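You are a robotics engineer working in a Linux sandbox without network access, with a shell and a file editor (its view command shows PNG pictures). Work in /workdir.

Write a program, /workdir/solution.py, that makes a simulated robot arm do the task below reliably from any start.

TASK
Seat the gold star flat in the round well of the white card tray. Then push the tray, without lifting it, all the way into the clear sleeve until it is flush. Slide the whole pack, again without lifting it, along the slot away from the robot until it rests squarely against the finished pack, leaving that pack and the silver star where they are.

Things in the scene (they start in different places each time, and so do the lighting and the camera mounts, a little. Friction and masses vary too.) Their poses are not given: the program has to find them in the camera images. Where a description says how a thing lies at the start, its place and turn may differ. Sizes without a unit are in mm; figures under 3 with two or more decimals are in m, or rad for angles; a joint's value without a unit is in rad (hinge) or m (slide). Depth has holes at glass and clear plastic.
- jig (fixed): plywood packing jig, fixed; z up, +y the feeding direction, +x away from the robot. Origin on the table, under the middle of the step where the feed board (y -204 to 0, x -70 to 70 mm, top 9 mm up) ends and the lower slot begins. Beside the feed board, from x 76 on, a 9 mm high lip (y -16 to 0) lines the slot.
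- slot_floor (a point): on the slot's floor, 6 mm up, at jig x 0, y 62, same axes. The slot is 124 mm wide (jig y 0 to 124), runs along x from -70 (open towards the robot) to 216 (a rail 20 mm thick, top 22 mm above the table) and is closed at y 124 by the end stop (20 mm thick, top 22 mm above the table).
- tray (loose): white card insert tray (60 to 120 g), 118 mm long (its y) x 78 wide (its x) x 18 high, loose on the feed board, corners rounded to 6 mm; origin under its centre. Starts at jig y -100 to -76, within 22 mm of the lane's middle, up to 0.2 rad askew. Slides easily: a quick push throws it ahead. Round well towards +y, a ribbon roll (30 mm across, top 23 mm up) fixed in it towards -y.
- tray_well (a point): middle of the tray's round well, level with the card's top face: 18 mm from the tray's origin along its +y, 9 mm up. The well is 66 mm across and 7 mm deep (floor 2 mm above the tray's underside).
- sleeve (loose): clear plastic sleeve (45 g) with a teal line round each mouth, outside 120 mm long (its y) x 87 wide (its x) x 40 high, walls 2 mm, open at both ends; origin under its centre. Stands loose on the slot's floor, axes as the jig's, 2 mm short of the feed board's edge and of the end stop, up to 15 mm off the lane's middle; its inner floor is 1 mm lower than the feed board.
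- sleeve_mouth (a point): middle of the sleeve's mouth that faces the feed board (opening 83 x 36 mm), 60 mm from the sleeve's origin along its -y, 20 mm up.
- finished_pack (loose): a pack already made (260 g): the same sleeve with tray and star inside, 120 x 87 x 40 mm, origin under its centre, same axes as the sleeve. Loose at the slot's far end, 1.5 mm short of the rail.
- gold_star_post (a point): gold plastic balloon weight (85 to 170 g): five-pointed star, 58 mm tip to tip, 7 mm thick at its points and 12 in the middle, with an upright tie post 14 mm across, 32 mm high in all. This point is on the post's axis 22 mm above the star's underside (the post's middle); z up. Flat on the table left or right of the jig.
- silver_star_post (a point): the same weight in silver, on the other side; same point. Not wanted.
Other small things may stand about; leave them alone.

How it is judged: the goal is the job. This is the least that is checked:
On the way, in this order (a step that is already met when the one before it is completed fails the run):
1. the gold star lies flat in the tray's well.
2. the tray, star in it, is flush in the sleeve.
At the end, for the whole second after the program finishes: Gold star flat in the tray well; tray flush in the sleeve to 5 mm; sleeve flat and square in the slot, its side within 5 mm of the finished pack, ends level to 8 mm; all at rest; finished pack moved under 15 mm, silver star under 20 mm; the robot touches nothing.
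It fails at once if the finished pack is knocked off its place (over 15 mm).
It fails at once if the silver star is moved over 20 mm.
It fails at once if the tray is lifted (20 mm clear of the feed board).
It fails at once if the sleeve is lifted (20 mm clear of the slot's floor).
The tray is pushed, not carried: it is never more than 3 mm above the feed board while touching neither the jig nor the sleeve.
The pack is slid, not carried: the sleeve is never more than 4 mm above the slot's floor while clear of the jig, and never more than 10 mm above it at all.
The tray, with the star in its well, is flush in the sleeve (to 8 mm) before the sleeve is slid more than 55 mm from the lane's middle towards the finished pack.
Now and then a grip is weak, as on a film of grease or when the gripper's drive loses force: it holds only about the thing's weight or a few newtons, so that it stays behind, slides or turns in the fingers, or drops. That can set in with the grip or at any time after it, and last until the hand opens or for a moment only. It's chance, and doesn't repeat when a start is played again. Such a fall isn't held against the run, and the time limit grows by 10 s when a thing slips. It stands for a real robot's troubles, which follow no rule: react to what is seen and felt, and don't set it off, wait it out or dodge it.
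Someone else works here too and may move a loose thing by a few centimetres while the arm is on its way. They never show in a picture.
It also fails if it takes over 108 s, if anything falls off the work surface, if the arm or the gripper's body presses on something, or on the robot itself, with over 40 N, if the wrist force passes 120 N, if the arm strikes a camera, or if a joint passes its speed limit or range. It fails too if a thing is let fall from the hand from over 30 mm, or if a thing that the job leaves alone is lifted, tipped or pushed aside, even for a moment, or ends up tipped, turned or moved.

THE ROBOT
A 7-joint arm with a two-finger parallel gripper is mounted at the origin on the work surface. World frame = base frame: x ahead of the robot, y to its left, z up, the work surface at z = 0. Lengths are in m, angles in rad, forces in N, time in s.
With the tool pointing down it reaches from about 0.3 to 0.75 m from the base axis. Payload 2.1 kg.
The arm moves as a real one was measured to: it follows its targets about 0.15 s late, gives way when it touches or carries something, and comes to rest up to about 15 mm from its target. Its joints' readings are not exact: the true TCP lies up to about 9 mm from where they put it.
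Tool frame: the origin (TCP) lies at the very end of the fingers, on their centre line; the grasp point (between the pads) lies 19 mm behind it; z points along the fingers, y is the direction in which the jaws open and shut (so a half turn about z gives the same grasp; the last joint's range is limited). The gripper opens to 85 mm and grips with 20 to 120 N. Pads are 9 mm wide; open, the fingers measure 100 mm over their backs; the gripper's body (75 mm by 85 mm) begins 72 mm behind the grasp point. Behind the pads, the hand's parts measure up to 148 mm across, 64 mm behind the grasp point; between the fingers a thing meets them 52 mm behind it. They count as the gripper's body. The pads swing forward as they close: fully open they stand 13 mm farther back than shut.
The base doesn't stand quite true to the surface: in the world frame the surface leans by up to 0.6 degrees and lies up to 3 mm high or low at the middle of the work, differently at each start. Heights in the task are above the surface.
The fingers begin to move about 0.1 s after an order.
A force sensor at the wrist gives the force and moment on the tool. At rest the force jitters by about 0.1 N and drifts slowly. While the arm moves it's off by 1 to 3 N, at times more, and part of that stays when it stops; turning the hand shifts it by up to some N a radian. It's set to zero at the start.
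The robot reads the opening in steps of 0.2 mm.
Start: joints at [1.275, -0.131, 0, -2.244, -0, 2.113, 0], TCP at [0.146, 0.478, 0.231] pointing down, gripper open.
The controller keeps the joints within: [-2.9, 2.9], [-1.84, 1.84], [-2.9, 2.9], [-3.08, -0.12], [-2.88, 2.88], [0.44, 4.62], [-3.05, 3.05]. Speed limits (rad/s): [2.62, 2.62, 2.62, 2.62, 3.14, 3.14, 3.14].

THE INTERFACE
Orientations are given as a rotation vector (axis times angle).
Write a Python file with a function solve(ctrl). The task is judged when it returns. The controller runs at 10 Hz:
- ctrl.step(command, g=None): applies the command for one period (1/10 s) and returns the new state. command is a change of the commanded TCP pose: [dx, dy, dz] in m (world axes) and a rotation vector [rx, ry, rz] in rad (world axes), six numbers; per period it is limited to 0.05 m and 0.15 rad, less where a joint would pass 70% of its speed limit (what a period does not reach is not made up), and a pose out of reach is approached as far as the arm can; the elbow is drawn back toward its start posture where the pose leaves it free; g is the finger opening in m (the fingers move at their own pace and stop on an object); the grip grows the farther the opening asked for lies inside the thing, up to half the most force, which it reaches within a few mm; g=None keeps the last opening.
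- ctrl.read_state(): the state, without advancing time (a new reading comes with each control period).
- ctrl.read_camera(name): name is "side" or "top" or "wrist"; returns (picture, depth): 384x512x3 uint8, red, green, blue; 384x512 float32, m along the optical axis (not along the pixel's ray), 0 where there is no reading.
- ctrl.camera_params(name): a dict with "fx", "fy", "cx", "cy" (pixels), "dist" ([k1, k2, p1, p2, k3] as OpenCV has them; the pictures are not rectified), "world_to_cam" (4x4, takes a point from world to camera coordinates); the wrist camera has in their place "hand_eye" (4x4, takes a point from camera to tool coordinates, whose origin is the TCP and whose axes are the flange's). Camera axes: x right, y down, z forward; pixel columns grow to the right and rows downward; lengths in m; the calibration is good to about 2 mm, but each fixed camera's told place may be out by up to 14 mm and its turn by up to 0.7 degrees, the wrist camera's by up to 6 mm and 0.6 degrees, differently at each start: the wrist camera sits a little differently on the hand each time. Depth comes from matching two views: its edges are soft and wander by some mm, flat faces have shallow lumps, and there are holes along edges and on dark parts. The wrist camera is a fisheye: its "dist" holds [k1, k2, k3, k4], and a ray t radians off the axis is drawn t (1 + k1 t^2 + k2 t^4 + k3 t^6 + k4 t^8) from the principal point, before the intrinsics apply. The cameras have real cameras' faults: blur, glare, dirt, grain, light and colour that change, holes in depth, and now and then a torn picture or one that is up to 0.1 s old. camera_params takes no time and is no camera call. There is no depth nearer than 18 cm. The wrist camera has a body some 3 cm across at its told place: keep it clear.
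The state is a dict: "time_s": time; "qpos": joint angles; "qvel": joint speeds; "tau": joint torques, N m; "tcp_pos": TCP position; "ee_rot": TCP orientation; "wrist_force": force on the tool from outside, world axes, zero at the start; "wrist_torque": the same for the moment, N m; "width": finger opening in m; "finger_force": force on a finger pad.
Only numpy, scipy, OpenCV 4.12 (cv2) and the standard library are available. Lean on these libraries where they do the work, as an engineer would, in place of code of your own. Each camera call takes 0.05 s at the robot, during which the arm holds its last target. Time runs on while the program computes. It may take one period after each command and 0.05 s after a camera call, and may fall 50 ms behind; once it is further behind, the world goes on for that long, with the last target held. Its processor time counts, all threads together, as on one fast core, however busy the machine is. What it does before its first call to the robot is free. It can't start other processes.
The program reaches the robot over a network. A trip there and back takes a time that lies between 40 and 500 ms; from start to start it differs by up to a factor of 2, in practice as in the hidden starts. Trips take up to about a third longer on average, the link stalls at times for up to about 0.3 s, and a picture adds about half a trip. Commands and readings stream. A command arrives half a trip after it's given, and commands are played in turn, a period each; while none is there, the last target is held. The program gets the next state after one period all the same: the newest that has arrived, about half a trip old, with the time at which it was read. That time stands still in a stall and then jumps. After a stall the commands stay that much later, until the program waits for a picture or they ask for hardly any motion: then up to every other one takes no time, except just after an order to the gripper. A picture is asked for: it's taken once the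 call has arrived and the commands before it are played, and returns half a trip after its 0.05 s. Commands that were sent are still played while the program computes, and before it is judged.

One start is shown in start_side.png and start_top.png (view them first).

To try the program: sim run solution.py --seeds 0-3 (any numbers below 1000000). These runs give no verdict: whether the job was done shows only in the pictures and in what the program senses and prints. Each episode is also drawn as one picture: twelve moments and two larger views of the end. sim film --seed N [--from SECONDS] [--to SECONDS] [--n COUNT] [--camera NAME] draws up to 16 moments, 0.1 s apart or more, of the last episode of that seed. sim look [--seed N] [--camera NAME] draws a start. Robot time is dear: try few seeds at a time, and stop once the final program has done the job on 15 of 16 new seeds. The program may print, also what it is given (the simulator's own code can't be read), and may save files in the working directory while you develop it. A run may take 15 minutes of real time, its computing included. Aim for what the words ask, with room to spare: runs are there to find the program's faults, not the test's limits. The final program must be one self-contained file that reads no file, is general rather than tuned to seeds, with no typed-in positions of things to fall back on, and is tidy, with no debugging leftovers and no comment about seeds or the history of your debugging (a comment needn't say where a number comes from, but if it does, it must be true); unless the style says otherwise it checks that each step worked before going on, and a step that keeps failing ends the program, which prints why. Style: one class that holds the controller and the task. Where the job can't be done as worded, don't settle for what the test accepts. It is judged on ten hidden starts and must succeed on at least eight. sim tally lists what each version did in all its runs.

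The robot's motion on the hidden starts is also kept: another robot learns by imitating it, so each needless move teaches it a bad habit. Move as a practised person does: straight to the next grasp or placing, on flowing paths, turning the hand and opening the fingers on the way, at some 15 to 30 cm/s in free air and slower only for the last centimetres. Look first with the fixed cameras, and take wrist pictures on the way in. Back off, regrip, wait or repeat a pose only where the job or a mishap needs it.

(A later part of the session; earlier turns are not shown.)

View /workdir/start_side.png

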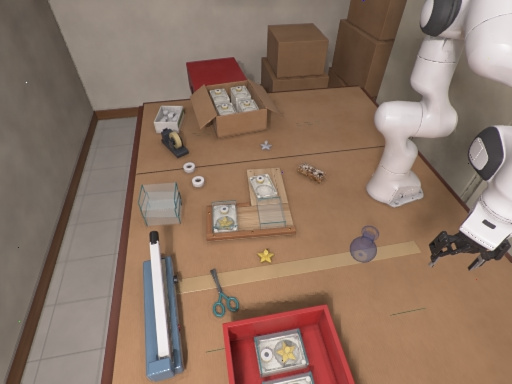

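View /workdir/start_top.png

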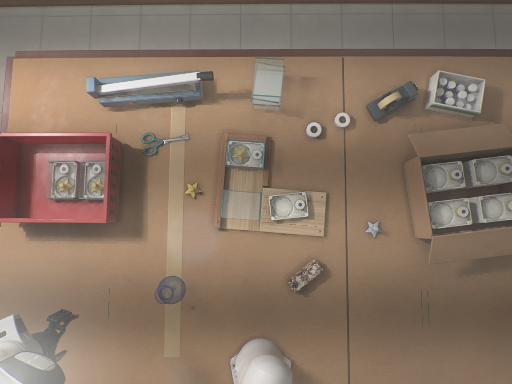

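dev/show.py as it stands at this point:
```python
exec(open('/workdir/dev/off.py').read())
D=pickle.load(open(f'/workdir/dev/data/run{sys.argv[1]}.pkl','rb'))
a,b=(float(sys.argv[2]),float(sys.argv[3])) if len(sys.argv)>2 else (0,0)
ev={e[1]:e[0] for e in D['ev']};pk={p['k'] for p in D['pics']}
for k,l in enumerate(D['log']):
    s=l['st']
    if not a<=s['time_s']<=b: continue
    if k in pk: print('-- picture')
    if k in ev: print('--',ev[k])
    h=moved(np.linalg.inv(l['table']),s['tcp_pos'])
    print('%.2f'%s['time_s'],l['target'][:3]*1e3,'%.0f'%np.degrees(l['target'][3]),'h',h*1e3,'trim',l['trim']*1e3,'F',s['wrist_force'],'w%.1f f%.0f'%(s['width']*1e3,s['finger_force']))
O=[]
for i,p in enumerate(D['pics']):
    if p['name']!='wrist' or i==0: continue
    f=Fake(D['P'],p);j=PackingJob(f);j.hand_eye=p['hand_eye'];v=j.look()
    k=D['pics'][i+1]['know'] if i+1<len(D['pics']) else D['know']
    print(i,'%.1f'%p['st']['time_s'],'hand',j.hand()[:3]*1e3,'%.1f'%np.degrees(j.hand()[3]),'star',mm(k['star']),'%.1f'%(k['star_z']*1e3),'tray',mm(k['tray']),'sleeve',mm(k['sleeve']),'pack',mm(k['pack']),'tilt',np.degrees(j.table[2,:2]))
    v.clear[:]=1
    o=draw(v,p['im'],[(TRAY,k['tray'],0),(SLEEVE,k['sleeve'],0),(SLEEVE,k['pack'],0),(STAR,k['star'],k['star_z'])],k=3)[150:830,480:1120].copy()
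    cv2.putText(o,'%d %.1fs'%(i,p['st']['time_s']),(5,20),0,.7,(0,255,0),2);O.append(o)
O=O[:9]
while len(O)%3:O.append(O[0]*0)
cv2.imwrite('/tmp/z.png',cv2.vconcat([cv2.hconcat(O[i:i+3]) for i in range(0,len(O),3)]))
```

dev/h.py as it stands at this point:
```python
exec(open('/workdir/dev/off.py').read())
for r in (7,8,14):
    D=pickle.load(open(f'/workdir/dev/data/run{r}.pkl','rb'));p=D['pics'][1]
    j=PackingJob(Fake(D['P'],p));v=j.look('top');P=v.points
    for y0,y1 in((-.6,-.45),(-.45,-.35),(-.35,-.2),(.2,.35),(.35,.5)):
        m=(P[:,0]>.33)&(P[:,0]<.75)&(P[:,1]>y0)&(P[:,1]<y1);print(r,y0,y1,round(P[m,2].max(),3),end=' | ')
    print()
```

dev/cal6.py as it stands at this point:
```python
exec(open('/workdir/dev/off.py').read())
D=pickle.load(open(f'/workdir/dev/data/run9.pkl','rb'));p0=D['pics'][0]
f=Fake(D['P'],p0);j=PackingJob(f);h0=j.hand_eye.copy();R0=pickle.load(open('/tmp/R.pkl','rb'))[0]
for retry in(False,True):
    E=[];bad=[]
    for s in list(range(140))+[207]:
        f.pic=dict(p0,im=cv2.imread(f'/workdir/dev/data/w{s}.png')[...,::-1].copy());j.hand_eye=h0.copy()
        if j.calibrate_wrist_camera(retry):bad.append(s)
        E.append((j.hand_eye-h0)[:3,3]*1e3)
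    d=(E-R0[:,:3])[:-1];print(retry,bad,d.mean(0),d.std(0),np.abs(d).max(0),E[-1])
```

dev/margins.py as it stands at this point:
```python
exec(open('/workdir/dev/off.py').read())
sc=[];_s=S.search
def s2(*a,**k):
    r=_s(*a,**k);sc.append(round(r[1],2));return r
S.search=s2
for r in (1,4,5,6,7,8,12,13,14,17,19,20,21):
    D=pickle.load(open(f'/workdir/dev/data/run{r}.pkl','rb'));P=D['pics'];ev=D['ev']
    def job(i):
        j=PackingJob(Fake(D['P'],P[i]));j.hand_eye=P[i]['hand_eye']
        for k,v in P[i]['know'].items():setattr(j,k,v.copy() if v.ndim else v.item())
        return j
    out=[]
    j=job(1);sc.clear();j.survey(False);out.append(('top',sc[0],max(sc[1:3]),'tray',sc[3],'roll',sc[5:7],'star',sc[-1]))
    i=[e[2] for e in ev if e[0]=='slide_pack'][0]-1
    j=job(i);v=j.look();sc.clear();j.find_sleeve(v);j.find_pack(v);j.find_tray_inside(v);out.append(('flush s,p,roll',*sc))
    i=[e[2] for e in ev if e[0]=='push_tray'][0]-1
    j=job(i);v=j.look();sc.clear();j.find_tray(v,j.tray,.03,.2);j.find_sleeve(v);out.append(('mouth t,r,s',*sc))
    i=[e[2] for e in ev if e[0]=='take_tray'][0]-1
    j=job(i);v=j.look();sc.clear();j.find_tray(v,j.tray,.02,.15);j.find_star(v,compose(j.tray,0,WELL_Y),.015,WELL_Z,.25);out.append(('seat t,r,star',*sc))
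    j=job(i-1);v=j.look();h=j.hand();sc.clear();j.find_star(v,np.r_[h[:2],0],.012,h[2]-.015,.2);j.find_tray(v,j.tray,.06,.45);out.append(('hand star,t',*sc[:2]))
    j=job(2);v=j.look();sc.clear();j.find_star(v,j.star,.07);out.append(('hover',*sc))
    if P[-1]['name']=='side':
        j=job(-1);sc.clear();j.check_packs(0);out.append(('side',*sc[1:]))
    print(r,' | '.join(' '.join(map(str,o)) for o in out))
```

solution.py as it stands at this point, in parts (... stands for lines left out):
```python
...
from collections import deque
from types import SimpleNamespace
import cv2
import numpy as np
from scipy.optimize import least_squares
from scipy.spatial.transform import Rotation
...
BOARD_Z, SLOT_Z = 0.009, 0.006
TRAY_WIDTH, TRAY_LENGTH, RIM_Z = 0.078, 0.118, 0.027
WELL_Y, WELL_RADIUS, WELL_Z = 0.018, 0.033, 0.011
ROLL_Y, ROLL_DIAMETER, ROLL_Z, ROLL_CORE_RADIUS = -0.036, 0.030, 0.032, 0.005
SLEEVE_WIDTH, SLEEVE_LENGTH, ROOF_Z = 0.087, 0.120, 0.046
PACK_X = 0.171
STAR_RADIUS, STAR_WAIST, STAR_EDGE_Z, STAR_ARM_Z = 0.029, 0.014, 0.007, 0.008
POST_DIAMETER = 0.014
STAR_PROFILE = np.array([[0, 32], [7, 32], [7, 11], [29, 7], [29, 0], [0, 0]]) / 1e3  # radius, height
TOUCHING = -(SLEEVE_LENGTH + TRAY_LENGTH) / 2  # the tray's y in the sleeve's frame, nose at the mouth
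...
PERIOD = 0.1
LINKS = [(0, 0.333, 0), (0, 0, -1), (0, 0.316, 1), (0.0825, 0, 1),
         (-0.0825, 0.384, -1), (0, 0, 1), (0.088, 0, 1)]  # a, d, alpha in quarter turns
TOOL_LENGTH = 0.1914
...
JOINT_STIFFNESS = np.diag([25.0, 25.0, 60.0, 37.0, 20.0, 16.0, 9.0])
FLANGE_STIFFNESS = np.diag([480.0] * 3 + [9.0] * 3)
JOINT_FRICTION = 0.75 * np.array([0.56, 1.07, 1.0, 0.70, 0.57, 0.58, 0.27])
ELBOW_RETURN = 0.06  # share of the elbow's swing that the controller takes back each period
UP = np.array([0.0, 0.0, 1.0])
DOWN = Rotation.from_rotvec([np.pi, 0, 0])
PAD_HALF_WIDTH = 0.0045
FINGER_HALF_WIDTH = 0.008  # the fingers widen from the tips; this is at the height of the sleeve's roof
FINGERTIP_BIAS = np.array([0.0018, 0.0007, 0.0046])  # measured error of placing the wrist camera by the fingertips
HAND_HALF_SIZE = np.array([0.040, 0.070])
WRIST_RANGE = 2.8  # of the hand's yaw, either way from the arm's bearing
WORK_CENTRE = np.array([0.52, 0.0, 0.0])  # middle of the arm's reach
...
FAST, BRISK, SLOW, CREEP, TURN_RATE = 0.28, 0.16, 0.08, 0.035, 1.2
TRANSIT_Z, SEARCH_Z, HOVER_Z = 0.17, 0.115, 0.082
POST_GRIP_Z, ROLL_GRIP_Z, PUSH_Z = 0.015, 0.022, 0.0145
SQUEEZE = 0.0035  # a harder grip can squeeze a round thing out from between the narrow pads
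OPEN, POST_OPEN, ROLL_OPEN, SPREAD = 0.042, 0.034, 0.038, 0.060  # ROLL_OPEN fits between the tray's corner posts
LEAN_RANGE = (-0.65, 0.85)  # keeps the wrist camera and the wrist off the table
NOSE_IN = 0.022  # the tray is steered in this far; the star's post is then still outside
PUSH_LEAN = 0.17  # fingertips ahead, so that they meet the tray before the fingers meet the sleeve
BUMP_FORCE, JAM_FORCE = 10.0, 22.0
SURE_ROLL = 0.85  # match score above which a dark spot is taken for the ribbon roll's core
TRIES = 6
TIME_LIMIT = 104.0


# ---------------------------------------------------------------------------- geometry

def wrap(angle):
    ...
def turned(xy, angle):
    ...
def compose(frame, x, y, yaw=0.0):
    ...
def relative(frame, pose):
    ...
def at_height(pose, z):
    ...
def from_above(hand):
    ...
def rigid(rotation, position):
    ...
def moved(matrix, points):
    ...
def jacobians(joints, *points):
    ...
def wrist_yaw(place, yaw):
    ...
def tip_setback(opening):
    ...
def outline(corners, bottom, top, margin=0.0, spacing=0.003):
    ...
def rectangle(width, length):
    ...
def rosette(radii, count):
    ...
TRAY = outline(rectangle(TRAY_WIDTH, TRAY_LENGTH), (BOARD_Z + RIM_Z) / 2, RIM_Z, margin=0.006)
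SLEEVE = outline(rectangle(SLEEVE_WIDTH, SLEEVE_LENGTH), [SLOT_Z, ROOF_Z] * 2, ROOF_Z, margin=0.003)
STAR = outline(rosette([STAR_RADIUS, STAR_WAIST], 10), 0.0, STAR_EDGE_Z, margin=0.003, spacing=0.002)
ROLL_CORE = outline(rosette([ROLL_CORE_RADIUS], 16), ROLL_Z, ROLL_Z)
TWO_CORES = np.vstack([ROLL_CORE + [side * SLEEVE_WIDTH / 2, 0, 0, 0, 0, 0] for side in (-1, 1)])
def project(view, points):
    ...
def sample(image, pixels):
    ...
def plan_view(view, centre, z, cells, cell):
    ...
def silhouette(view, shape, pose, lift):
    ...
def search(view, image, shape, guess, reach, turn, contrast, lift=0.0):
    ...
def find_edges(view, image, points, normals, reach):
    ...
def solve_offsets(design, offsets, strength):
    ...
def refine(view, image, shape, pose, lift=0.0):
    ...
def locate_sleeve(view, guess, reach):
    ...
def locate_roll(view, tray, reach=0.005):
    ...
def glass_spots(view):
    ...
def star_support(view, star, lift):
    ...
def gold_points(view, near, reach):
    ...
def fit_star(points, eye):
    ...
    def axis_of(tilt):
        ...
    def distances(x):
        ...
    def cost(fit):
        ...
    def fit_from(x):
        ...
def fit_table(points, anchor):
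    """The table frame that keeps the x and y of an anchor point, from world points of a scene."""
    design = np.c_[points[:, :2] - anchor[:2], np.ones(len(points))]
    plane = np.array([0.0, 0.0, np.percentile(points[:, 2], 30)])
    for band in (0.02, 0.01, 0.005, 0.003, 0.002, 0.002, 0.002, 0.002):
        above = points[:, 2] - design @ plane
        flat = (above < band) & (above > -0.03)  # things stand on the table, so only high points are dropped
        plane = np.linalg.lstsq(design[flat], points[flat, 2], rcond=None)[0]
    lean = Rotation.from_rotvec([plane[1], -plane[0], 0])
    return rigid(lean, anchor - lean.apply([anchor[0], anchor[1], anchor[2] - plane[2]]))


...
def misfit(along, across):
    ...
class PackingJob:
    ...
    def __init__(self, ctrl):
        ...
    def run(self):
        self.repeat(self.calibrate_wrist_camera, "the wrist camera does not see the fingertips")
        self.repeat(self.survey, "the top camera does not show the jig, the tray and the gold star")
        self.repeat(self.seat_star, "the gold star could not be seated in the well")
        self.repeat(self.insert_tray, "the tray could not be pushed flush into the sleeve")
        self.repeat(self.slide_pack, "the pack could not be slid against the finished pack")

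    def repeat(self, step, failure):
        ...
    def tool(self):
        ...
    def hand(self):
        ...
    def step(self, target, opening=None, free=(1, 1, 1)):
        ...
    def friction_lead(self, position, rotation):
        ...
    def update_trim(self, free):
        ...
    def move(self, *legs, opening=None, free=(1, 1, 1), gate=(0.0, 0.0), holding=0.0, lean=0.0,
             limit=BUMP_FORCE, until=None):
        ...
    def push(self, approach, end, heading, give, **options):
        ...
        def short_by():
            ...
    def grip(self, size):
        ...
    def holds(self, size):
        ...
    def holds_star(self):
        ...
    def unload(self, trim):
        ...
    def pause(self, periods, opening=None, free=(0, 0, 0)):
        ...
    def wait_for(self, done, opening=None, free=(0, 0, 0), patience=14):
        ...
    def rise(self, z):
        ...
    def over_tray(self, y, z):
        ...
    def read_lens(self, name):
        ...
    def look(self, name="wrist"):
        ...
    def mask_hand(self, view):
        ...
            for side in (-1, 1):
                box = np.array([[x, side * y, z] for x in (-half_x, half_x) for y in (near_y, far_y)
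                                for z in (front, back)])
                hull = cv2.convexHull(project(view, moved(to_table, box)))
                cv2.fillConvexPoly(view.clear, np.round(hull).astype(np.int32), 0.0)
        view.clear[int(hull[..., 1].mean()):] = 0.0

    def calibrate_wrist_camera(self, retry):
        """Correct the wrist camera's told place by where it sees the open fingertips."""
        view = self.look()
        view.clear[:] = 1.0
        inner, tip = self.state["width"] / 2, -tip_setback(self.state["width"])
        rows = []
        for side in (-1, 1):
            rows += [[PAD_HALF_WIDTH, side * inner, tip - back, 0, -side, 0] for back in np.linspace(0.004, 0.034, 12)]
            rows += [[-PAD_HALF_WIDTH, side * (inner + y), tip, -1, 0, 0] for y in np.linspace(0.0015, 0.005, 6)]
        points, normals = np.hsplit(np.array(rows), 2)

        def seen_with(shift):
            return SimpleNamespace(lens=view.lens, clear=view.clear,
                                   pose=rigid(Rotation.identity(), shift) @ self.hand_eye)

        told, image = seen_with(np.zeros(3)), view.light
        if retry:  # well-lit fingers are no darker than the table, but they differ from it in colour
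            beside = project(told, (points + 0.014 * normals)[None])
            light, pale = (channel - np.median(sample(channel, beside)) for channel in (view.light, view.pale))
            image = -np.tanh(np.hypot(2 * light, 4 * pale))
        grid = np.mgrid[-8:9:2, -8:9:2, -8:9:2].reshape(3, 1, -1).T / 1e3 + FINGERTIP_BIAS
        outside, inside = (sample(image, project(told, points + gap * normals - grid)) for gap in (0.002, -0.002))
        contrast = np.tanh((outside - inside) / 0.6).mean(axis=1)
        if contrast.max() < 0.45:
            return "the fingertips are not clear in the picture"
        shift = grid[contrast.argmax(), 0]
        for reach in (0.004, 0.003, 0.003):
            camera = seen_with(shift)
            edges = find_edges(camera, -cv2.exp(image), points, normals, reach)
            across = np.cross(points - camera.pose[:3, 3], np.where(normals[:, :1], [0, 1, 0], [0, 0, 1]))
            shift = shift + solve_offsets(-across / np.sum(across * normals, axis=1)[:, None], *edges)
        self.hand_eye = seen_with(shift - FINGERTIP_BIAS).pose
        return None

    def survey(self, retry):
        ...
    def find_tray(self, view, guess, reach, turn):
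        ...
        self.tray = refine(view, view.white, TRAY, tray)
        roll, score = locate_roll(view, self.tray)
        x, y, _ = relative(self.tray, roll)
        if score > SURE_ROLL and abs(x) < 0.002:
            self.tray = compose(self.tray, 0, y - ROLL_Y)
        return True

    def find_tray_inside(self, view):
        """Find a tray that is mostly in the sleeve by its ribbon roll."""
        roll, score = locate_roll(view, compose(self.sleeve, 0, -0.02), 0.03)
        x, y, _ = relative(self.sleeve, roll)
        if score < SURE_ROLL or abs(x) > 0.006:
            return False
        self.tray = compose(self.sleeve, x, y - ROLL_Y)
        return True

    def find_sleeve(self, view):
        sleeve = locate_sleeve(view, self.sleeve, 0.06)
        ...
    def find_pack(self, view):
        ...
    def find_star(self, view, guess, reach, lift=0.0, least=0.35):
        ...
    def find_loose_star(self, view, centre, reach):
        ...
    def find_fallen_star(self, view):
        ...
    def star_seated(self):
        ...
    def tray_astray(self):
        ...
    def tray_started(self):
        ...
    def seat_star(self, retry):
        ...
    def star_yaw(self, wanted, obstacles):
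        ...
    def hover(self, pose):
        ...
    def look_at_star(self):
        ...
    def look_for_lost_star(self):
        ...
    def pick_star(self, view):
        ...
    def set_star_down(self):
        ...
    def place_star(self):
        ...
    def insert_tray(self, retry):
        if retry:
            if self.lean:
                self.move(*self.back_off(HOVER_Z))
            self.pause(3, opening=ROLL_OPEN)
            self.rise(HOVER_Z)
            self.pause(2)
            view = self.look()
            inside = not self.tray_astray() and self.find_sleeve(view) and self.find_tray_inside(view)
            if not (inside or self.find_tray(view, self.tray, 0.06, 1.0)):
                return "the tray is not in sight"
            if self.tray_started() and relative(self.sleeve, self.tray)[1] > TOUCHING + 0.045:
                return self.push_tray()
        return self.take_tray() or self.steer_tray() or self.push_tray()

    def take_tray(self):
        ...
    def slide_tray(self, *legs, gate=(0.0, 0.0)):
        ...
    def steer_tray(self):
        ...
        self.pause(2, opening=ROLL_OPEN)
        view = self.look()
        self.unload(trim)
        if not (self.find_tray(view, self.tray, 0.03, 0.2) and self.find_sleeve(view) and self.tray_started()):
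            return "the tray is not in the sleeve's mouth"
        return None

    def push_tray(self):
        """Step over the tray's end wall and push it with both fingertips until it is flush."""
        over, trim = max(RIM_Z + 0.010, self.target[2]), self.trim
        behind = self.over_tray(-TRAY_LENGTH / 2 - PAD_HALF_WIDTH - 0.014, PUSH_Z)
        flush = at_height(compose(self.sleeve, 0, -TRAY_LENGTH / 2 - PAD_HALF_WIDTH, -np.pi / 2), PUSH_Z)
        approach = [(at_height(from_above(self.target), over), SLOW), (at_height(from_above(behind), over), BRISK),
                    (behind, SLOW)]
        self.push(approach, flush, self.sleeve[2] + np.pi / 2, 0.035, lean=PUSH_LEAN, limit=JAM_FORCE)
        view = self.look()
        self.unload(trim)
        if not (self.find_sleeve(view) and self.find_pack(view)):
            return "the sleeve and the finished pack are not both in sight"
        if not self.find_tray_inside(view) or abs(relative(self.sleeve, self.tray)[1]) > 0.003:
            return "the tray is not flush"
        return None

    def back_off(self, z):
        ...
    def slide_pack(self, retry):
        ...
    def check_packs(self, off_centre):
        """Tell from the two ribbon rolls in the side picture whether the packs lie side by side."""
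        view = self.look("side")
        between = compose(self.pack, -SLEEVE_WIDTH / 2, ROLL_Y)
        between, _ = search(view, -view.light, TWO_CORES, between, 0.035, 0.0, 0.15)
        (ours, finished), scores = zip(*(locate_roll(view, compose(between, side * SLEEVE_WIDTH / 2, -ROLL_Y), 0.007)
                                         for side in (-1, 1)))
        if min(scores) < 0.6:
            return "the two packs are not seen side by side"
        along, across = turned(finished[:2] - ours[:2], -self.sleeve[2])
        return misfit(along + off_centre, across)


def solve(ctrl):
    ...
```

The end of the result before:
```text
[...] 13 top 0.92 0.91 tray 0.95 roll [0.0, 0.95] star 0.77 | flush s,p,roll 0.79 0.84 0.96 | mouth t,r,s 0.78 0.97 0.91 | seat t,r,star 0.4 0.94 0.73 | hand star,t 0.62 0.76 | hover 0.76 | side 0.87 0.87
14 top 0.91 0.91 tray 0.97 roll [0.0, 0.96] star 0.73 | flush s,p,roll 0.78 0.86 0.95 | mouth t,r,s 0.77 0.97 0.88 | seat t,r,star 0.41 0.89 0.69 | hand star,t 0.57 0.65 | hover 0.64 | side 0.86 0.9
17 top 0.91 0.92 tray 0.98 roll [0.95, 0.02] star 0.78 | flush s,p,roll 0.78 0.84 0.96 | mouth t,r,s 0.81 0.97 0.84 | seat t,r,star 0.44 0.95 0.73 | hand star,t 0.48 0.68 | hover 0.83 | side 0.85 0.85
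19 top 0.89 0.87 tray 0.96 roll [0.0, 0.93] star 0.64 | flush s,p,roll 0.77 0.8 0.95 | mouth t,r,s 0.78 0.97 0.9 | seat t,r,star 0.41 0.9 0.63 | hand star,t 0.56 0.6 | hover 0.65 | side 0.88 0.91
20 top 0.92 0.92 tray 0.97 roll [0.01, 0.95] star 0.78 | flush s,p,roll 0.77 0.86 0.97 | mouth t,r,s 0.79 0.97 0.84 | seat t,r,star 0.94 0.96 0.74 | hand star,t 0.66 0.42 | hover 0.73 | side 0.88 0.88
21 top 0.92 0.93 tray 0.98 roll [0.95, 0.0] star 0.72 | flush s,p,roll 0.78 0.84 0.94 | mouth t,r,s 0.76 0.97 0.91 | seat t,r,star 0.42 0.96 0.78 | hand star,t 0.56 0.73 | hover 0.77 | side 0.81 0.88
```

```bash
cd /workdir; python3 - <<'E'
s=open('solution.py').read()
def R(a,b):
    global s
    assert s.count(a)==1,(s.count(a),a)
    s=s.replace(a,b)
R('told, image = seen_with(np.zeros(3)), view.light','told, coarse, fine = seen_with(np.zeros(3)), view.light, cv2.exp(view.light)')
R('image = -np.tanh(np.hypot','coarse = fine = -np.tanh(np.hypot')
R('(sample(image, project(told','(sample(coarse, project(told')
R('-cv2.exp(image), points','-fine, points')
open('solution.py','w').write(s)
E
python3 dev/cal6.py; awk 'length>120' solution.py; md5sum solution.py; sim run solution.py --seeds 207,300-302 | grep -v drawn
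```

```text
False [207] [-0.  0.  0.] [0.  0.  0.1] [0.1 0.  0.2] [0. 0. 0.]
True [] [-0.7 -0.1 -1.7] [0.8 0.5 1.6] [2.4 1.1 5.3] [ 5.8 -4.5 -0.9]
0dda5109cd67cf4efb2561ea0f0ee42e  solution.py
seed 207: ran (35.15 s, 0.68 s of it while the program computed)
  peaks (forces smoothed over 0.04 s; joint_speed as a share of its limit): {'wrist_N': 11.4, 'joint_speed': 0.34}; upsets: ['gold_star was moved 16 mm at 2.3 s']
  printed:
    0.3 s: the fingertips are not clear in the picture
    19.6 s: the tray is not flush
    23.7 s: the tray is not flush
seed 300: ran (31.08 s, 0.47 s of it while the program computed)
  peaks (forces smoothed over 0.04 s; joint_speed as a share of its limit): {'wrist_N': 10.26, 'joint_speed': 0.43}; upsets: ['gold_star was moved 15 mm at 4.3 s']
seed 301: ran (29.15 s, 0.53 s of it while the program computed)
  peaks (forces smoothed over 0.04 s; joint_speed as a share of its limit): {'wrist_N': 9.93, 'joint_speed': 0.48}; upsets: ['gold_star was moved 23 mm at 3.7 s']
seed 302: ran (32.54 s, 0.53 s of it while the program computed)
  peaks (forces smoothed over 0.04 s; joint_speed as a share of its limit): {'wrist_N': 19.95, 'joint_speed': 0.34}; upsets: ['gold_star was moved 35 mm at 4.3 s']
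4 run
```

```bash
cd /workdir; cat > dev/f3.py <<'E'
_lr=locate_roll
def locate_roll(v,t,reach=.005):
    r=_lr(v,t,reach)
    if reach==.03: print('roll score %.2f'%r[1])
    return r
_fi=PackingJob.find_tray_inside
def _fi2(self,v):
    r=_fi(self,v);print('inside',r,np.round(relative(self.sleeve,self.tray)*1e3,1));return r
PackingJob.find_tray_inside=_fi2
E
python3 dev/mk.py dev/f3.py; sim run dev/rec.py --seeds 207,302 | grep -v drawn
```

```text
seed 207: ran (31.27 s, 0.7 s of it while the program computed)
  peaks (forces smoothed over 0.04 s; joint_speed as a share of its limit): {'wrist_N': 15.21, 'joint_speed': 0.34}; upsets: ['gold_star was moved 16 mm at 2.3 s']
  printed:
    0.3 s: the fingertips are not clear in the picture
    6.1 s: the star was not brought to the tray
    in hand [-1.2 -1.4] h 16.3 16.3 w 11.3 f 37
    in well [0.6 1.7] z 11.0
    roll score 0.85
    inside True [-0.7  0.1  0. ]
    flush [-0.7  0.1  0. ]
    gap -0.5 across -1.0
    done
    run 23 cpu [0.02, 0.02, 0.24, 0.04, 0.15, 0.11, 0.05, 0.07, 0.06, 0.05, 0] delay 0.35 handeye [ 9.1 -1.9  6.8]
seed 302: ran (32.25 s, 0.42 s of it while the program computed)
  peaks (forces smoothed over 0.04 s; joint_speed as a share of its limit): {'wrist_N': 20.02, 'joint_speed': 0.34}; upsets: ['gold_star was moved 35 mm at 4.3 s']
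  printed:
    in hand [0.1 1.1] h 14.7 14.7 w 11.3 f 35
    in well [ 1.3 -2. ] z 11.0
    roll score 0.96
    inside True [-1.  -0.4  0. ]
    flush [-1.  -0.4  0. ]
    gap -0.6 across -3.2
    done
    run 22 cpu [0.02, 0.23, 0.04, 0.1, 0.05, 0.07, 0.07, 0.05, 0] delay 0.40 handeye [-4.8  0.6 -0.6]
2 run
```

```bash
cd /workdir; python3 dev/show.py 22 17.5 26 | awk 'NR%2==0||/--/' | cut -c1-125; python3 dev/show.py 23 4.9 6.3 | grep -v hand | cut -c1-125;
```

View /tmp/z.png

```text
17.65 [502.4 -98.8  21.5] -91 h [ 506.3 -101.9   22.6] trim [-0.9  0.3  0.8] F [ 0.3 -2.3  2.4] w27.2 f33
17.85 [502.4 -98.8  21.5] -91 h [ 505.9 -100.9   22.7] trim [-1.4  0.5  0.8] F [ 1.4 -1.6  2.4] w27.2 f33
18.04 [502.4 -98.8  21.5] -91 h [ 505.8 -100.9   22.8] trim [-2.5  1.4  0.8] F [ 1.7 -1.9  2.3] w27.2 f33
18.25 [502.4 -98.8  21.5] -91 h [ 505.5 -100.8   22.8] trim [-3.5  2.   0.8] F [ 1.9 -0.8  2.4] w27.2 f33
18.45 [502.4 -98.8  21.5] -91 h [ 504.5 -100.6   22.8] trim [-4.1  2.5  0.8] F [ 1.9 -1.   2.4] w27.2 f33
18.63 [502.4 -95.3  21.5] -91 h [ 503.4 -100.1   22.8] trim [-4.5  2.9  0.8] F [ 2.  -0.9  2. ] w27.2 f33
18.82 [502.3 -88.3  21.5] -91 h [502.7 -99.7  22.8] trim [-4.5  3.2  0.8] F [ 2.1 -0.9  2.4] w27.2 f33
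19.04 [502.3 -81.3  21.5] -91 h [501.5 -94.6  22.7] trim [-4.5  3.3  0.8] F [ 0.2 -2.9  2.9] w27.2 f33
19.23 [502.3 -75.1  21.5] -91 h [500.4 -86.5  22.7] trim [-3.9  3.1  0.8] F [-0.1 -2.9  3.2] w27.2 f33
19.45 [502.3 -72.5  21.5] -91 h [499.9 -79.2  22.8] trim [-3.2  3.2  0.8] F [-0.8 -2.9  2.8] w27.2 f33
19.65 [502.3 -72.3  21.5] -91 h [500.2 -74.   22.8] trim [-2.5  3.2  0.8] F [-1.  -2.5  3.9] w27.2 f33
19.85 [502.3 -72.3  21.5] -91 h [500.4 -72.7  22.8] trim [-2.5  3.2  0.8] F [-1.1 -2.6  4. ] w27.2 f33
-- picture
-- push_tray
20.48 [499.8 -68.8  24.9] -91 h [499.7 -68.7  21.6] trim [ 2.3 -0.2  0.8] F [-0.3  0.  -0.1] w38.0 f0
20.62 [500.  -76.1  33.9] -90 h [499.7 -68.7  21.6] trim [ 2.3 -0.2  0.8] F [-0.5  0.7 -0.2] w38.0 f0
20.88 [500.7 -98.5  35.3] -90 h [501.4 -72.6  24.6] trim [ 2.1 -0.2  0.8] F [-0.8  0.2 -0.3] w38.0 f0
21.07 [ 501.2 -110.5   25.9] -90 h [502.3 -85.1  32.1] trim [ 1.2 -0.2  0.8] F [-0.6  0.7  0.3] w38.0 f0
21.27 [ 501.2 -105.3   16.3] -90 h [ 498.9 -109.5   34.7] trim [ 1.2 -0.2  0.8] F [-0.7 -0.4  0.3] w38.0 f0
21.43 [501.2 -91.1  14.5] -90 h [ 497.7 -116.7   26.5] trim [ 2.1 -0.2  0.8] F [-1.  -1.4  0.2] w38.0 f0
21.49 [501.2 -75.1  14.5] -90 h [ 497.6 -114.1   22.3] trim [ 3.4 -0.2  0.8] F [-0.9 -0.8 -0.1] w38.0 f0
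21.88 [501.2 -59.1  14.5] -90 h [504.  -93.2  13.8] trim [ 3.4 -0.2  0.8] F [-0.6 -2.8  0.1] w38.0 f2
22.05 [501.1 -43.1  14.5] -90 h [504.7 -92.   13.6] trim [ 1.3 -0.2  0.8] F [-1.6 -5.4  2.3] w38.0 f2
22.27 [501.1 -27.1  14.5] -91 h [506.3 -73.1  13.7] trim [-0.1 -0.2  0.8] F [-0.9 -4.4  1.9] w38.0 f3
22.46 [501.1 -13.1  14.5] -91 h [506.4 -60.3  14. ] trim [-0.7 -0.2  0.8] F [-0.9 -7.8  2.3] w38.0 f4
22.68 [501.2  -4.3  14.5] -91 h [505.7 -45.5  14.3] trim [-1.4 -0.2  0.8] F [ 0.4 -7.5  2.8] w38.0 f4
22.88 [501.3   2.7  14.5] -91 h [505.3 -28.6  14.2] trim [-2.1 -0.2  0.8] F [ 0.6 -6.7  1.2] w38.0 f4
23.06 [501.4   9.7  14.5] -91 h [504.9 -18.5  14.2] trim [-3.1 -0.2  0.8] F [ 0.4 -6.7  1.5] w38.0 f4
23.23 [501.5  16.7  14.5] -91 h [504.6 -13.   14.2] trim [-3.6 -0.2  0.8] F [ 1.1 -7.3  1.6] w38.0 f4
23.43 [501.6  23.7  14.5] -91 h [504.3  -7.6  14.2] trim [-3.9 -0.2  0.8] F [ 1.3 -7.4  1. ] w38.0 f4
23.65 [501.6  27.2  14.5] -91 h [504.   -1.2  13.6] trim [-4.  -0.2  0.8] F [  0.9 -11.    1.2] w38.0 f5
23.85 [501.6  27.2  14.5] -91 h [504.1  -0.7  14.5] trim [-4.  -0.2  0.8] F [  0.9 -15.8   2.1] w38.0 f8
-- picture
-- slide_pack
24.57 [504.2  -0.9  14.2] -91 h [504.2  -0.3  14.2] trim [ 2.3 -0.2  0.8] F [  0.6 -19.7   2.5] w38.0 f10
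24.78 [504.3  -8.4  15.2] -91 h [504.3  -0.7  14.2] trim [ 2.3 -0.2  0.8] F [  1.4 -13.5   1.4] w38.5 f7
24.98 [504.3 -16.9  28.7] -91 h [505.7  -5.2  14.8] trim [ 2.3 -0.2  0.8] F [-0.2 -0.6  0. ] w59.9 f0
25.18 [501.9 -15.1  50.1] -87 h [505.4  -8.6  14.9] trim [ 2.3 -0.2  0.8] F [-0.7  0.4 -0.2] w59.9 f0
25.38 [494.   -5.1  56. ] -76 h [507.5 -15.1  28.6] trim [ 2.3 -0.2  0.8] F [ 0.2 -0.1 -0.7] w59.9 f0
25.56 [484.3   7.3  56. ] -62 h [506.9 -10.4  50.5] trim [ 2.3 -0.2  0.8] F [0.7 0.1 0.4] w59.9 f0
25.78 [474.6  19.6  56. ] -49 h [493.5  -1.   55.5] trim [ 2.3 -0.2  0.8] F [-1.3 -0.2 -0.4] w59.9 f0
25.98 [464.8  32.   56. ] -35 h [484.   10.1  52.8] trim [ 2.3 -0.2  0.8] F [-0.7  0.1 -0.2] w59.9 f0
3 11.4 hand [ 514.7 -113.3   77.7] -91.8 star [506.6 -82.1  -1.7] 63.0 tray [505.8 -99.6  -3.9] sleeve [511.  54.   0.] pack 
5 16.4 hand [ 503.9 -135.1   22.5] -94.2 star [508.9 -82.6  -4.4] 11.0 tray [503.2 -36.3   0.2] sleeve [502.9  60.7   0.2] pa
7 24.5 hand [504.2  -0.3  14.2] -90.5 star [508.9 -82.6  -4.4] 11.0 tray [594.8  64.8   0.4] sleeve [595.8  64.8   0.4] pack 
4.99 [494.6 248.8  19.7] -27 h [493.5 247.7  31.2] trim [0.9 1.8 1.5] F [-0.6 -0.3 -0.1] w34.0 f0
5.10 [494.6 248.8  17.1] -27 h [493.5 248.   28.6] trim [1.  1.7 1.5] F [-0.4  0.  -0.1] w34.0 f0
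5.20 [494.6 248.8  15.6] -27 h [493.4 248.3  25.3] trim [1.1 1.7 1.4] F [-0.3 -0.4 -0.1] w34.0 f0
5.29 [494.6 248.8  15.1] -27 h [493.3 248.5  21.9] trim [1.3 1.7 1.4] F [-0.7  0.  -0.2] w34.0 f0
5.38 [494.6 248.8  15. ] -27 h [493.5 248.4  18.8] trim [1.6 1.8 1.5] F [-0.3  0.1 -0.2] w34.0 f0
-- grip
5.47 [494.6 248.8  15. ] -27 h [493.9 248.2  16.5] trim [1.7 1.9 1.4] F [-0.9 -0.7 -0.3] w34.0 f0
5.60 [494.6 248.8  15. ] -27 h [494.5 248.3  15.2] trim [1.7 1.9 1.4] F [-0.8 -0.4 -0.4] w34.0 f0
5.70 [494.6 248.8  15. ] -27 h [494.8 248.8  15.3] trim [1.7 1.9 1.4] F [-0.7 -0.2 -0.4] w32.7 f0
5.78 [494.6 248.8  15. ] -27 h [495.  249.2  15.4] trim [1.7 1.9 1.4] F [-0.4 -0.1 -0.4] w21.9 f0
5.90 [494.6 248.8  15. ] -27 h [495.3 249.5  15.6] trim [1.7 1.9 1.4] F [-3.7 -1.9  5. ] w11.3 f36
-- place_star
5.99 [494.6 248.8  16.3] -27 h [495.3 249.4  15.6] trim [1.7 1.9 1.4] F [-4.4 -2.   6.9] w11.3 f36
6.09 [494.6 248.8  21.7] -27 h [496.4 249.1  15.8] trim [1.5 1.7 1.3] F [-0.3 -0.3 -0.1] w10.6 f0
6.18 [494.6 248.8  21.7] -27 h [496.3 249.3  15.7] trim [1.  1.7 1.1] F [-0.5 -0.1 -0.2] w10.6 f0
6.30 [494.6 248.8  21.7] -27 h [495.9 250.1  15.7] trim [1.  1.7 1.1] F [-0.7 -0.4 -0.5] w10.6 f0
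Traceback (most recent call last):
  File "/workdir/dev/show.py", line 17, in <module>
    print(i,'%.1f'%p['st']['time_s'],'hand',j.hand()[:3]*1e3,'%.1f'%np.degrees(j.hand()[3]),'star',mm(k['star']),'%.1f'%(k['star_z']*1e3),'tray',mm(k['tray']),'sleeve',mm(k['sleeve']),'pack',mm(k['pack']),'tilt',np.degrees(j.table[2,:2]))
                                                                                                   ~~^^^^^^^^^^^
  File "<string>", line 12, in mm
IndexError: too many indices for array: array is 0-dimensional, but 1 were indexed
```

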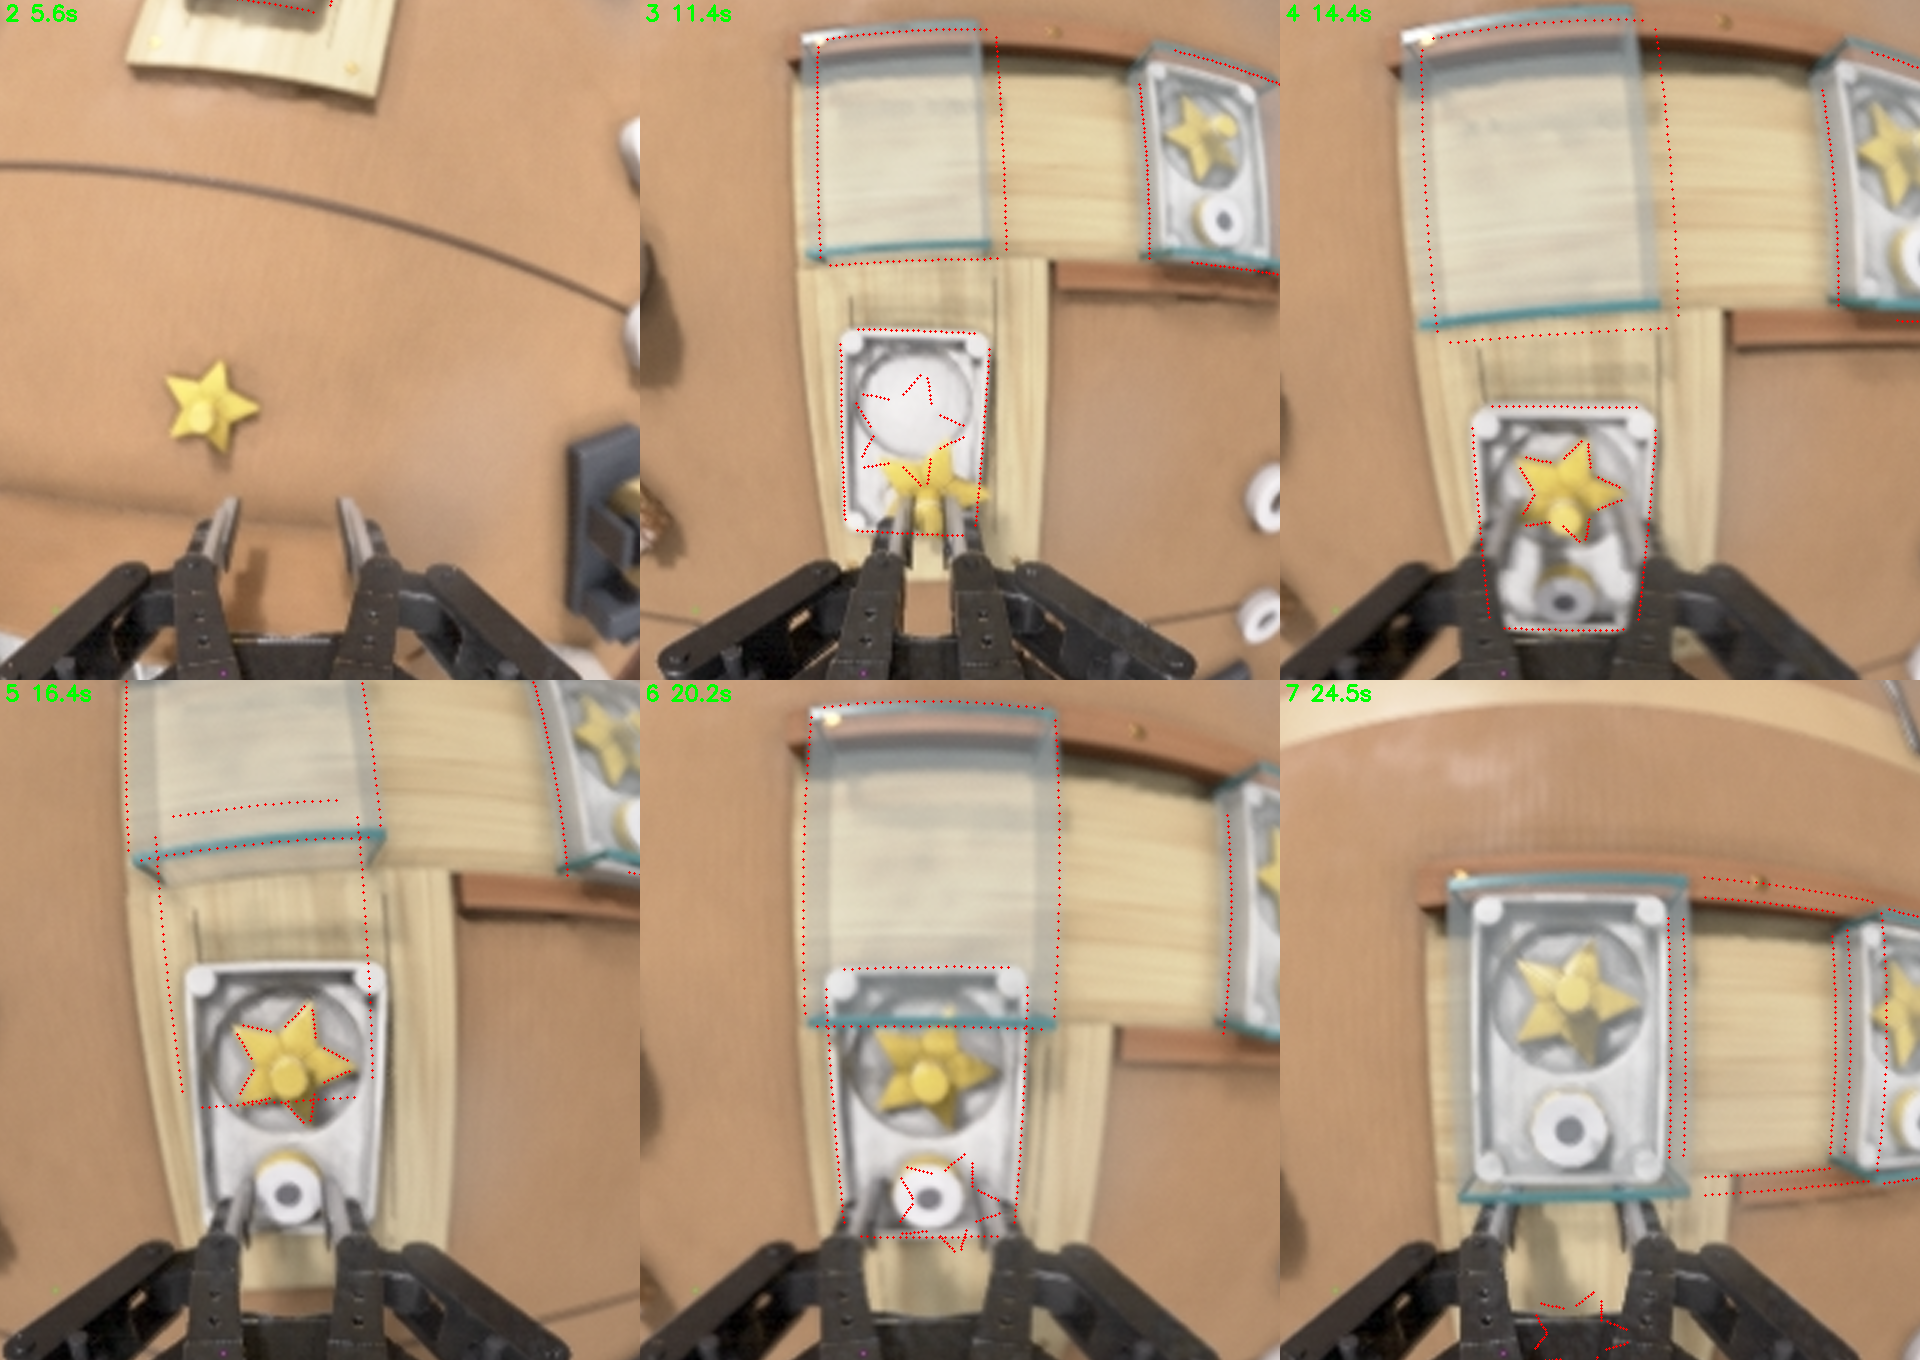

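```bash
cd /workdir; cat > dev/cal7.py <<'E'
exec(open('/workdir/dev/off.py').read())
import inspect,textwrap
D=pickle.load(open(f'/workdir/dev/data/run23.pkl','rb'));p0=D['pics'][0]
base=textwrap.dedent(inspect.getsource(PackingJob.calibrate_wrist_camera))
f=Fake(D['P'],p0);j=PackingJob(f);h0=j.hand_eye.copy();R0=pickle.load(open('/tmp/R.pkl','rb'))[0]
I=[cv2.imread(f'/workdir/dev/data/w{s}.png')[...,::-1].copy() for s in list(range(60))+[207]]+[p['im'] for p in D['pics'][:2]]
for gain,lam,reach in (('2 * light, 4 * pale',0,'0.004, 0.003, 0.003'),('2 * light, 4 * pale',1500,'0.004, 0.003, 0.003'),('2 * light, 4 * pale',1500,'0.0025, 0.002'),('3 * light, 5 * pale',1500,'0.0025, 0.002'),('3 * light, 4 * pale',1500,'0.003, 0.002'),('3 * light, 5 * pale',1500,'0.004, 0.003, 0.003')):
    code=base.replace('2 * light, 4 * pale',gain).replace('contrast.argmax()',f'np.argmax(contrast - {lam}*np.sum((grid[:,0]-FINGERTIP_BIAS)**2,axis=1))').replace('0.004, 0.003, 0.003',reach)
    g=dict(vars(S));exec(code,g)
    for retry in (False,True):
        E=[]
        for im in I:
            f.pic=dict(p0,im=im);j.hand_eye=h0.copy();g['calibrate_wrist_camera'](j,retry);E.append((j.hand_eye-h0)[:3,3]*1e3)
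        E=np.array(E);d=E[:60]-R0[:60,:3]
        print(gain,lam,reach,retry,d.mean(0),d.std(0),np.abs(d).max(0),E[60:].round(1).tolist() if retry else '')
E
python3 dev/cal7.py
```

```text
2 * light, 4 * pale 0 0.004, 0.003, 0.003 False [ 0. -0. -0.] [0.  0.  0.1] [0.  0.  0.3] 
2 * light, 4 * pale 0 0.004, 0.003, 0.003 True [-0.7 -0.1 -1.6] [0.8 0.5 1.5] [2.4 1.  4.9] [[5.8, -4.5, -0.9], [7.9, -5.3, 3.8], [9.1, -1.9, 6.8]]
2 * light, 4 * pale 1500 0.004, 0.003, 0.003 False [ 0. -0. -0.] [0.  0.  0.1] [0.1 0.  0.3] 
2 * light, 4 * pale 1500 0.004, 0.003, 0.003 True [-0.7 -0.1 -1.6] [0.8 0.5 1.6] [2.4 1.1 4.8] [[5.8, -4.5, -0.9], [7.9, -5.3, 3.8], [9.1, -1.9, 6.9]]
2 * light, 4 * pale 1500 0.0025, 0.002 False [ 0.  -0.  -0.1] [0.  0.  0.1] [0.1 0.1 0.4] 
2 * light, 4 * pale 1500 0.0025, 0.002 True [-0.6 -0.1 -1.5] [0.8 0.5 1.6] [2.4 1.1 4.9] [[5.9, -4.5, -0.6], [5.5, -4.3, -1.4], [5.3, -4.2, -1.8]]
3 * light, 5 * pale 1500 0.0025, 0.002 False [ 0.  -0.  -0.1] [0.  0.  0.1] [0.1 0.1 0.4] 
3 * light, 5 * pale 1500 0.0025, 0.002 True [-1.1 -0.1 -3. ] [0.7 0.5 1.5] [2.8 1.  6.2] [[5.6, -4.4, -1.5], [5.3, -4.1, -2.0], [5.2, -4.1, -2.2]]
3 * light, 4 * pale 1500 0.003, 0.002 False [-0. -0. -0.] [0.  0.  0.1] [0.1 0.1 0.4] 
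3 * light, 4 * pale 1500 0.003, 0.002 True [-0.8 -0.1 -2.4] [0.6 0.3 1.4] [2.8 0.9 5.8] [[8.9, -2.2, 6.5], [5.3, -4.1, -2.0], [8.9, -1.9, 6.3]]
3 * light, 5 * pale 1500 0.004, 0.003, 0.003 False [ 0. -0. -0.] [0.  0.  0.1] [0.1 0.  0.3] 
3 * light, 5 * pale 1500 0.004, 0.003, 0.003 True [-1.1 -0.1 -3. ] [0.7 0.5 1.4] [2.9 1.  6.2] [[5.6, -4.4, -1.5], [5.3, -4.2, -2.0], [8.7, -2.0, 5.9]]
```

```bash
cd /workdir; python3 - <<'E'
s=open('solution.py').read()
def R(a,b):
    global s
    assert s.count(a)==1,(s.count(a),a)
    s=s.replace(a,b)
R('''        shift = grid[contrast.argmax(), 0]
        for reach in (0.004, 0.003, 0.003):''','''        unlikely = 1500 * np.sum((grid[:, 0] - FINGERTIP_BIAS) ** 2, axis=1)  # small corrections are preferred
        shift = grid[np.argmax(contrast - unlikely), 0]
        for reach in (0.0025, 0.002):''')
R('''    def find_tray_inside(self, view):
        """Find a tray that is mostly in the sleeve by its ribbon roll."""
        roll, score = locate_roll(view, compose(self.sleeve, 0, -0.02), 0.03)
        x, y, _ = relative(self.sleeve, roll)
        if score < SURE_ROLL or abs(x) > 0.006:
''','''    def find_tray_inside(self, view, near_y, reach, least):
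        """Find a tray that is mostly in the sleeve by its ribbon roll."""
        roll, score = locate_roll(view, compose(self.sleeve, 0, near_y), reach)
        x, y, _ = relative(self.sleeve, roll)
        if score < least or abs(x) > 0.006:
''')
R('''            inside = not self.tray_astray() and self.find_sleeve(view) and self.find_tray_inside(view)
''','''            inside = (not self.tray_astray() and self.find_sleeve(view)
                      and self.find_tray_inside(view, -0.02, 0.03, SURE_ROLL))
''')
R('''        if not self.find_tray_inside(view) or abs(relative(self.sleeve, self.tray)[1]) > 0.003:''','''        if not self.find_tray_inside(view, 0.0, 0.008, LIKELY_ROLL) or abs(relative(self.sleeve, self.tray)[1]) > 0.003:''')
R('''SURE_ROLL = 0.85  # match score above which a dark spot is taken for the ribbon roll's core
''','''SURE_ROLL, LIKELY_ROLL = 0.8, 0.6  # match scores of a ribbon roll's core: anywhere, and just where it should be
''')
R('if min(scores) < 0.6:','if min(scores) < LIKELY_ROLL:')
R('''                return self.push_tray()
        return self.take_tray() or self.steer_tray() or self.push_tray()''','''                return self.push_tray(give=0.036)
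        return self.take_tray() or self.steer_tray() or self.push_tray(give=0.024)''')
R('def push_tray(self):','def push_tray(self, give):')
R('np.pi / 2, 0.035, lean','np.pi / 2, give, lean')
open('solution.py','w').write(s)
E
sed -i 's/j.find_tray_inside(v)/j.find_tray_inside(v,0,.008,.6)/' dev/margins.py; python3 dev/margins.py | cut -d'|' -f2 | tr '\n' ';'; echo; awk 'length>120' solution.py; md5sum solution.py; sim run solution.py --seeds 400-403 | grep -v drawn
```

```text
 flush s,p,roll 0.8 0.84 0.95 ; flush s,p,roll 0.77 0.78 0.95 ; flush s,p,roll 0.8 0.88 0.95 ; flush s,p,roll 0.75 0.84 0.93 ; flush s,p,roll 0.83 0.82 0.95 ; flush s,p,roll 0.8 0.83 0.95 ; flush s,p,roll 0.79 0.81 0.96 ; flush s,p,roll 0.79 0.84 0.97 ; flush s,p,roll 0.78 0.86 0.95 ; flush s,p,roll 0.78 0.84 0.96 ; flush s,p,roll 0.77 0.8 0.95 ; flush s,p,roll 0.77 0.86 0.96 ; flush s,p,roll 0.78 0.84 0.94 ;
7dc4743691a3ad5e7276a6fcea81c2ca  solution.py
seed 400: ran (31.37 s, 0.47 s of it while the program computed)
  peaks (forces smoothed over 0.04 s; joint_speed as a share of its limit): {'wrist_N': 11.02, 'joint_speed': 0.42}
seed 401: ran (39.93 s, 0.92 s of it while the program computed)
  peaks (forces smoothed over 0.04 s; joint_speed as a share of its limit): {'wrist_N': 1.74, 'joint_speed': 0.64}; upsets: ['gold_star was moved 19 mm at 4.3 s']
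  printed:
    8.9 s: the fingers missed the star's post
    14.7 s: the fingers missed the star's post
    20.7 s: the fingers missed the star's post
    26.6 s: the fingers missed the star's post
    32.4 s: the fingers missed the star's post
    38.4 s: the fingers missed the star's post
    Stopped: the gold star could not be seated in the well
seed 402: ran (26.96 s, 0.44 s of it while the program computed)
  peaks (forces smoothed over 0.04 s; joint_speed as a share of its limit): {'wrist_N': 12.65, 'joint_speed': 0.34}; upsets: ['gold_star was moved 20 mm at 2.0 s']
seed 403: ran (32.76 s, 0.56 s of it while the program computed)
  peaks (forces smoothed over 0.04 s; joint_speed as a share of its limit): {'wrist_N': 11.76, 'joint_speed': 0.55}; upsets: ['gold_star was moved 28 mm at 4.5 s']
4 run
```

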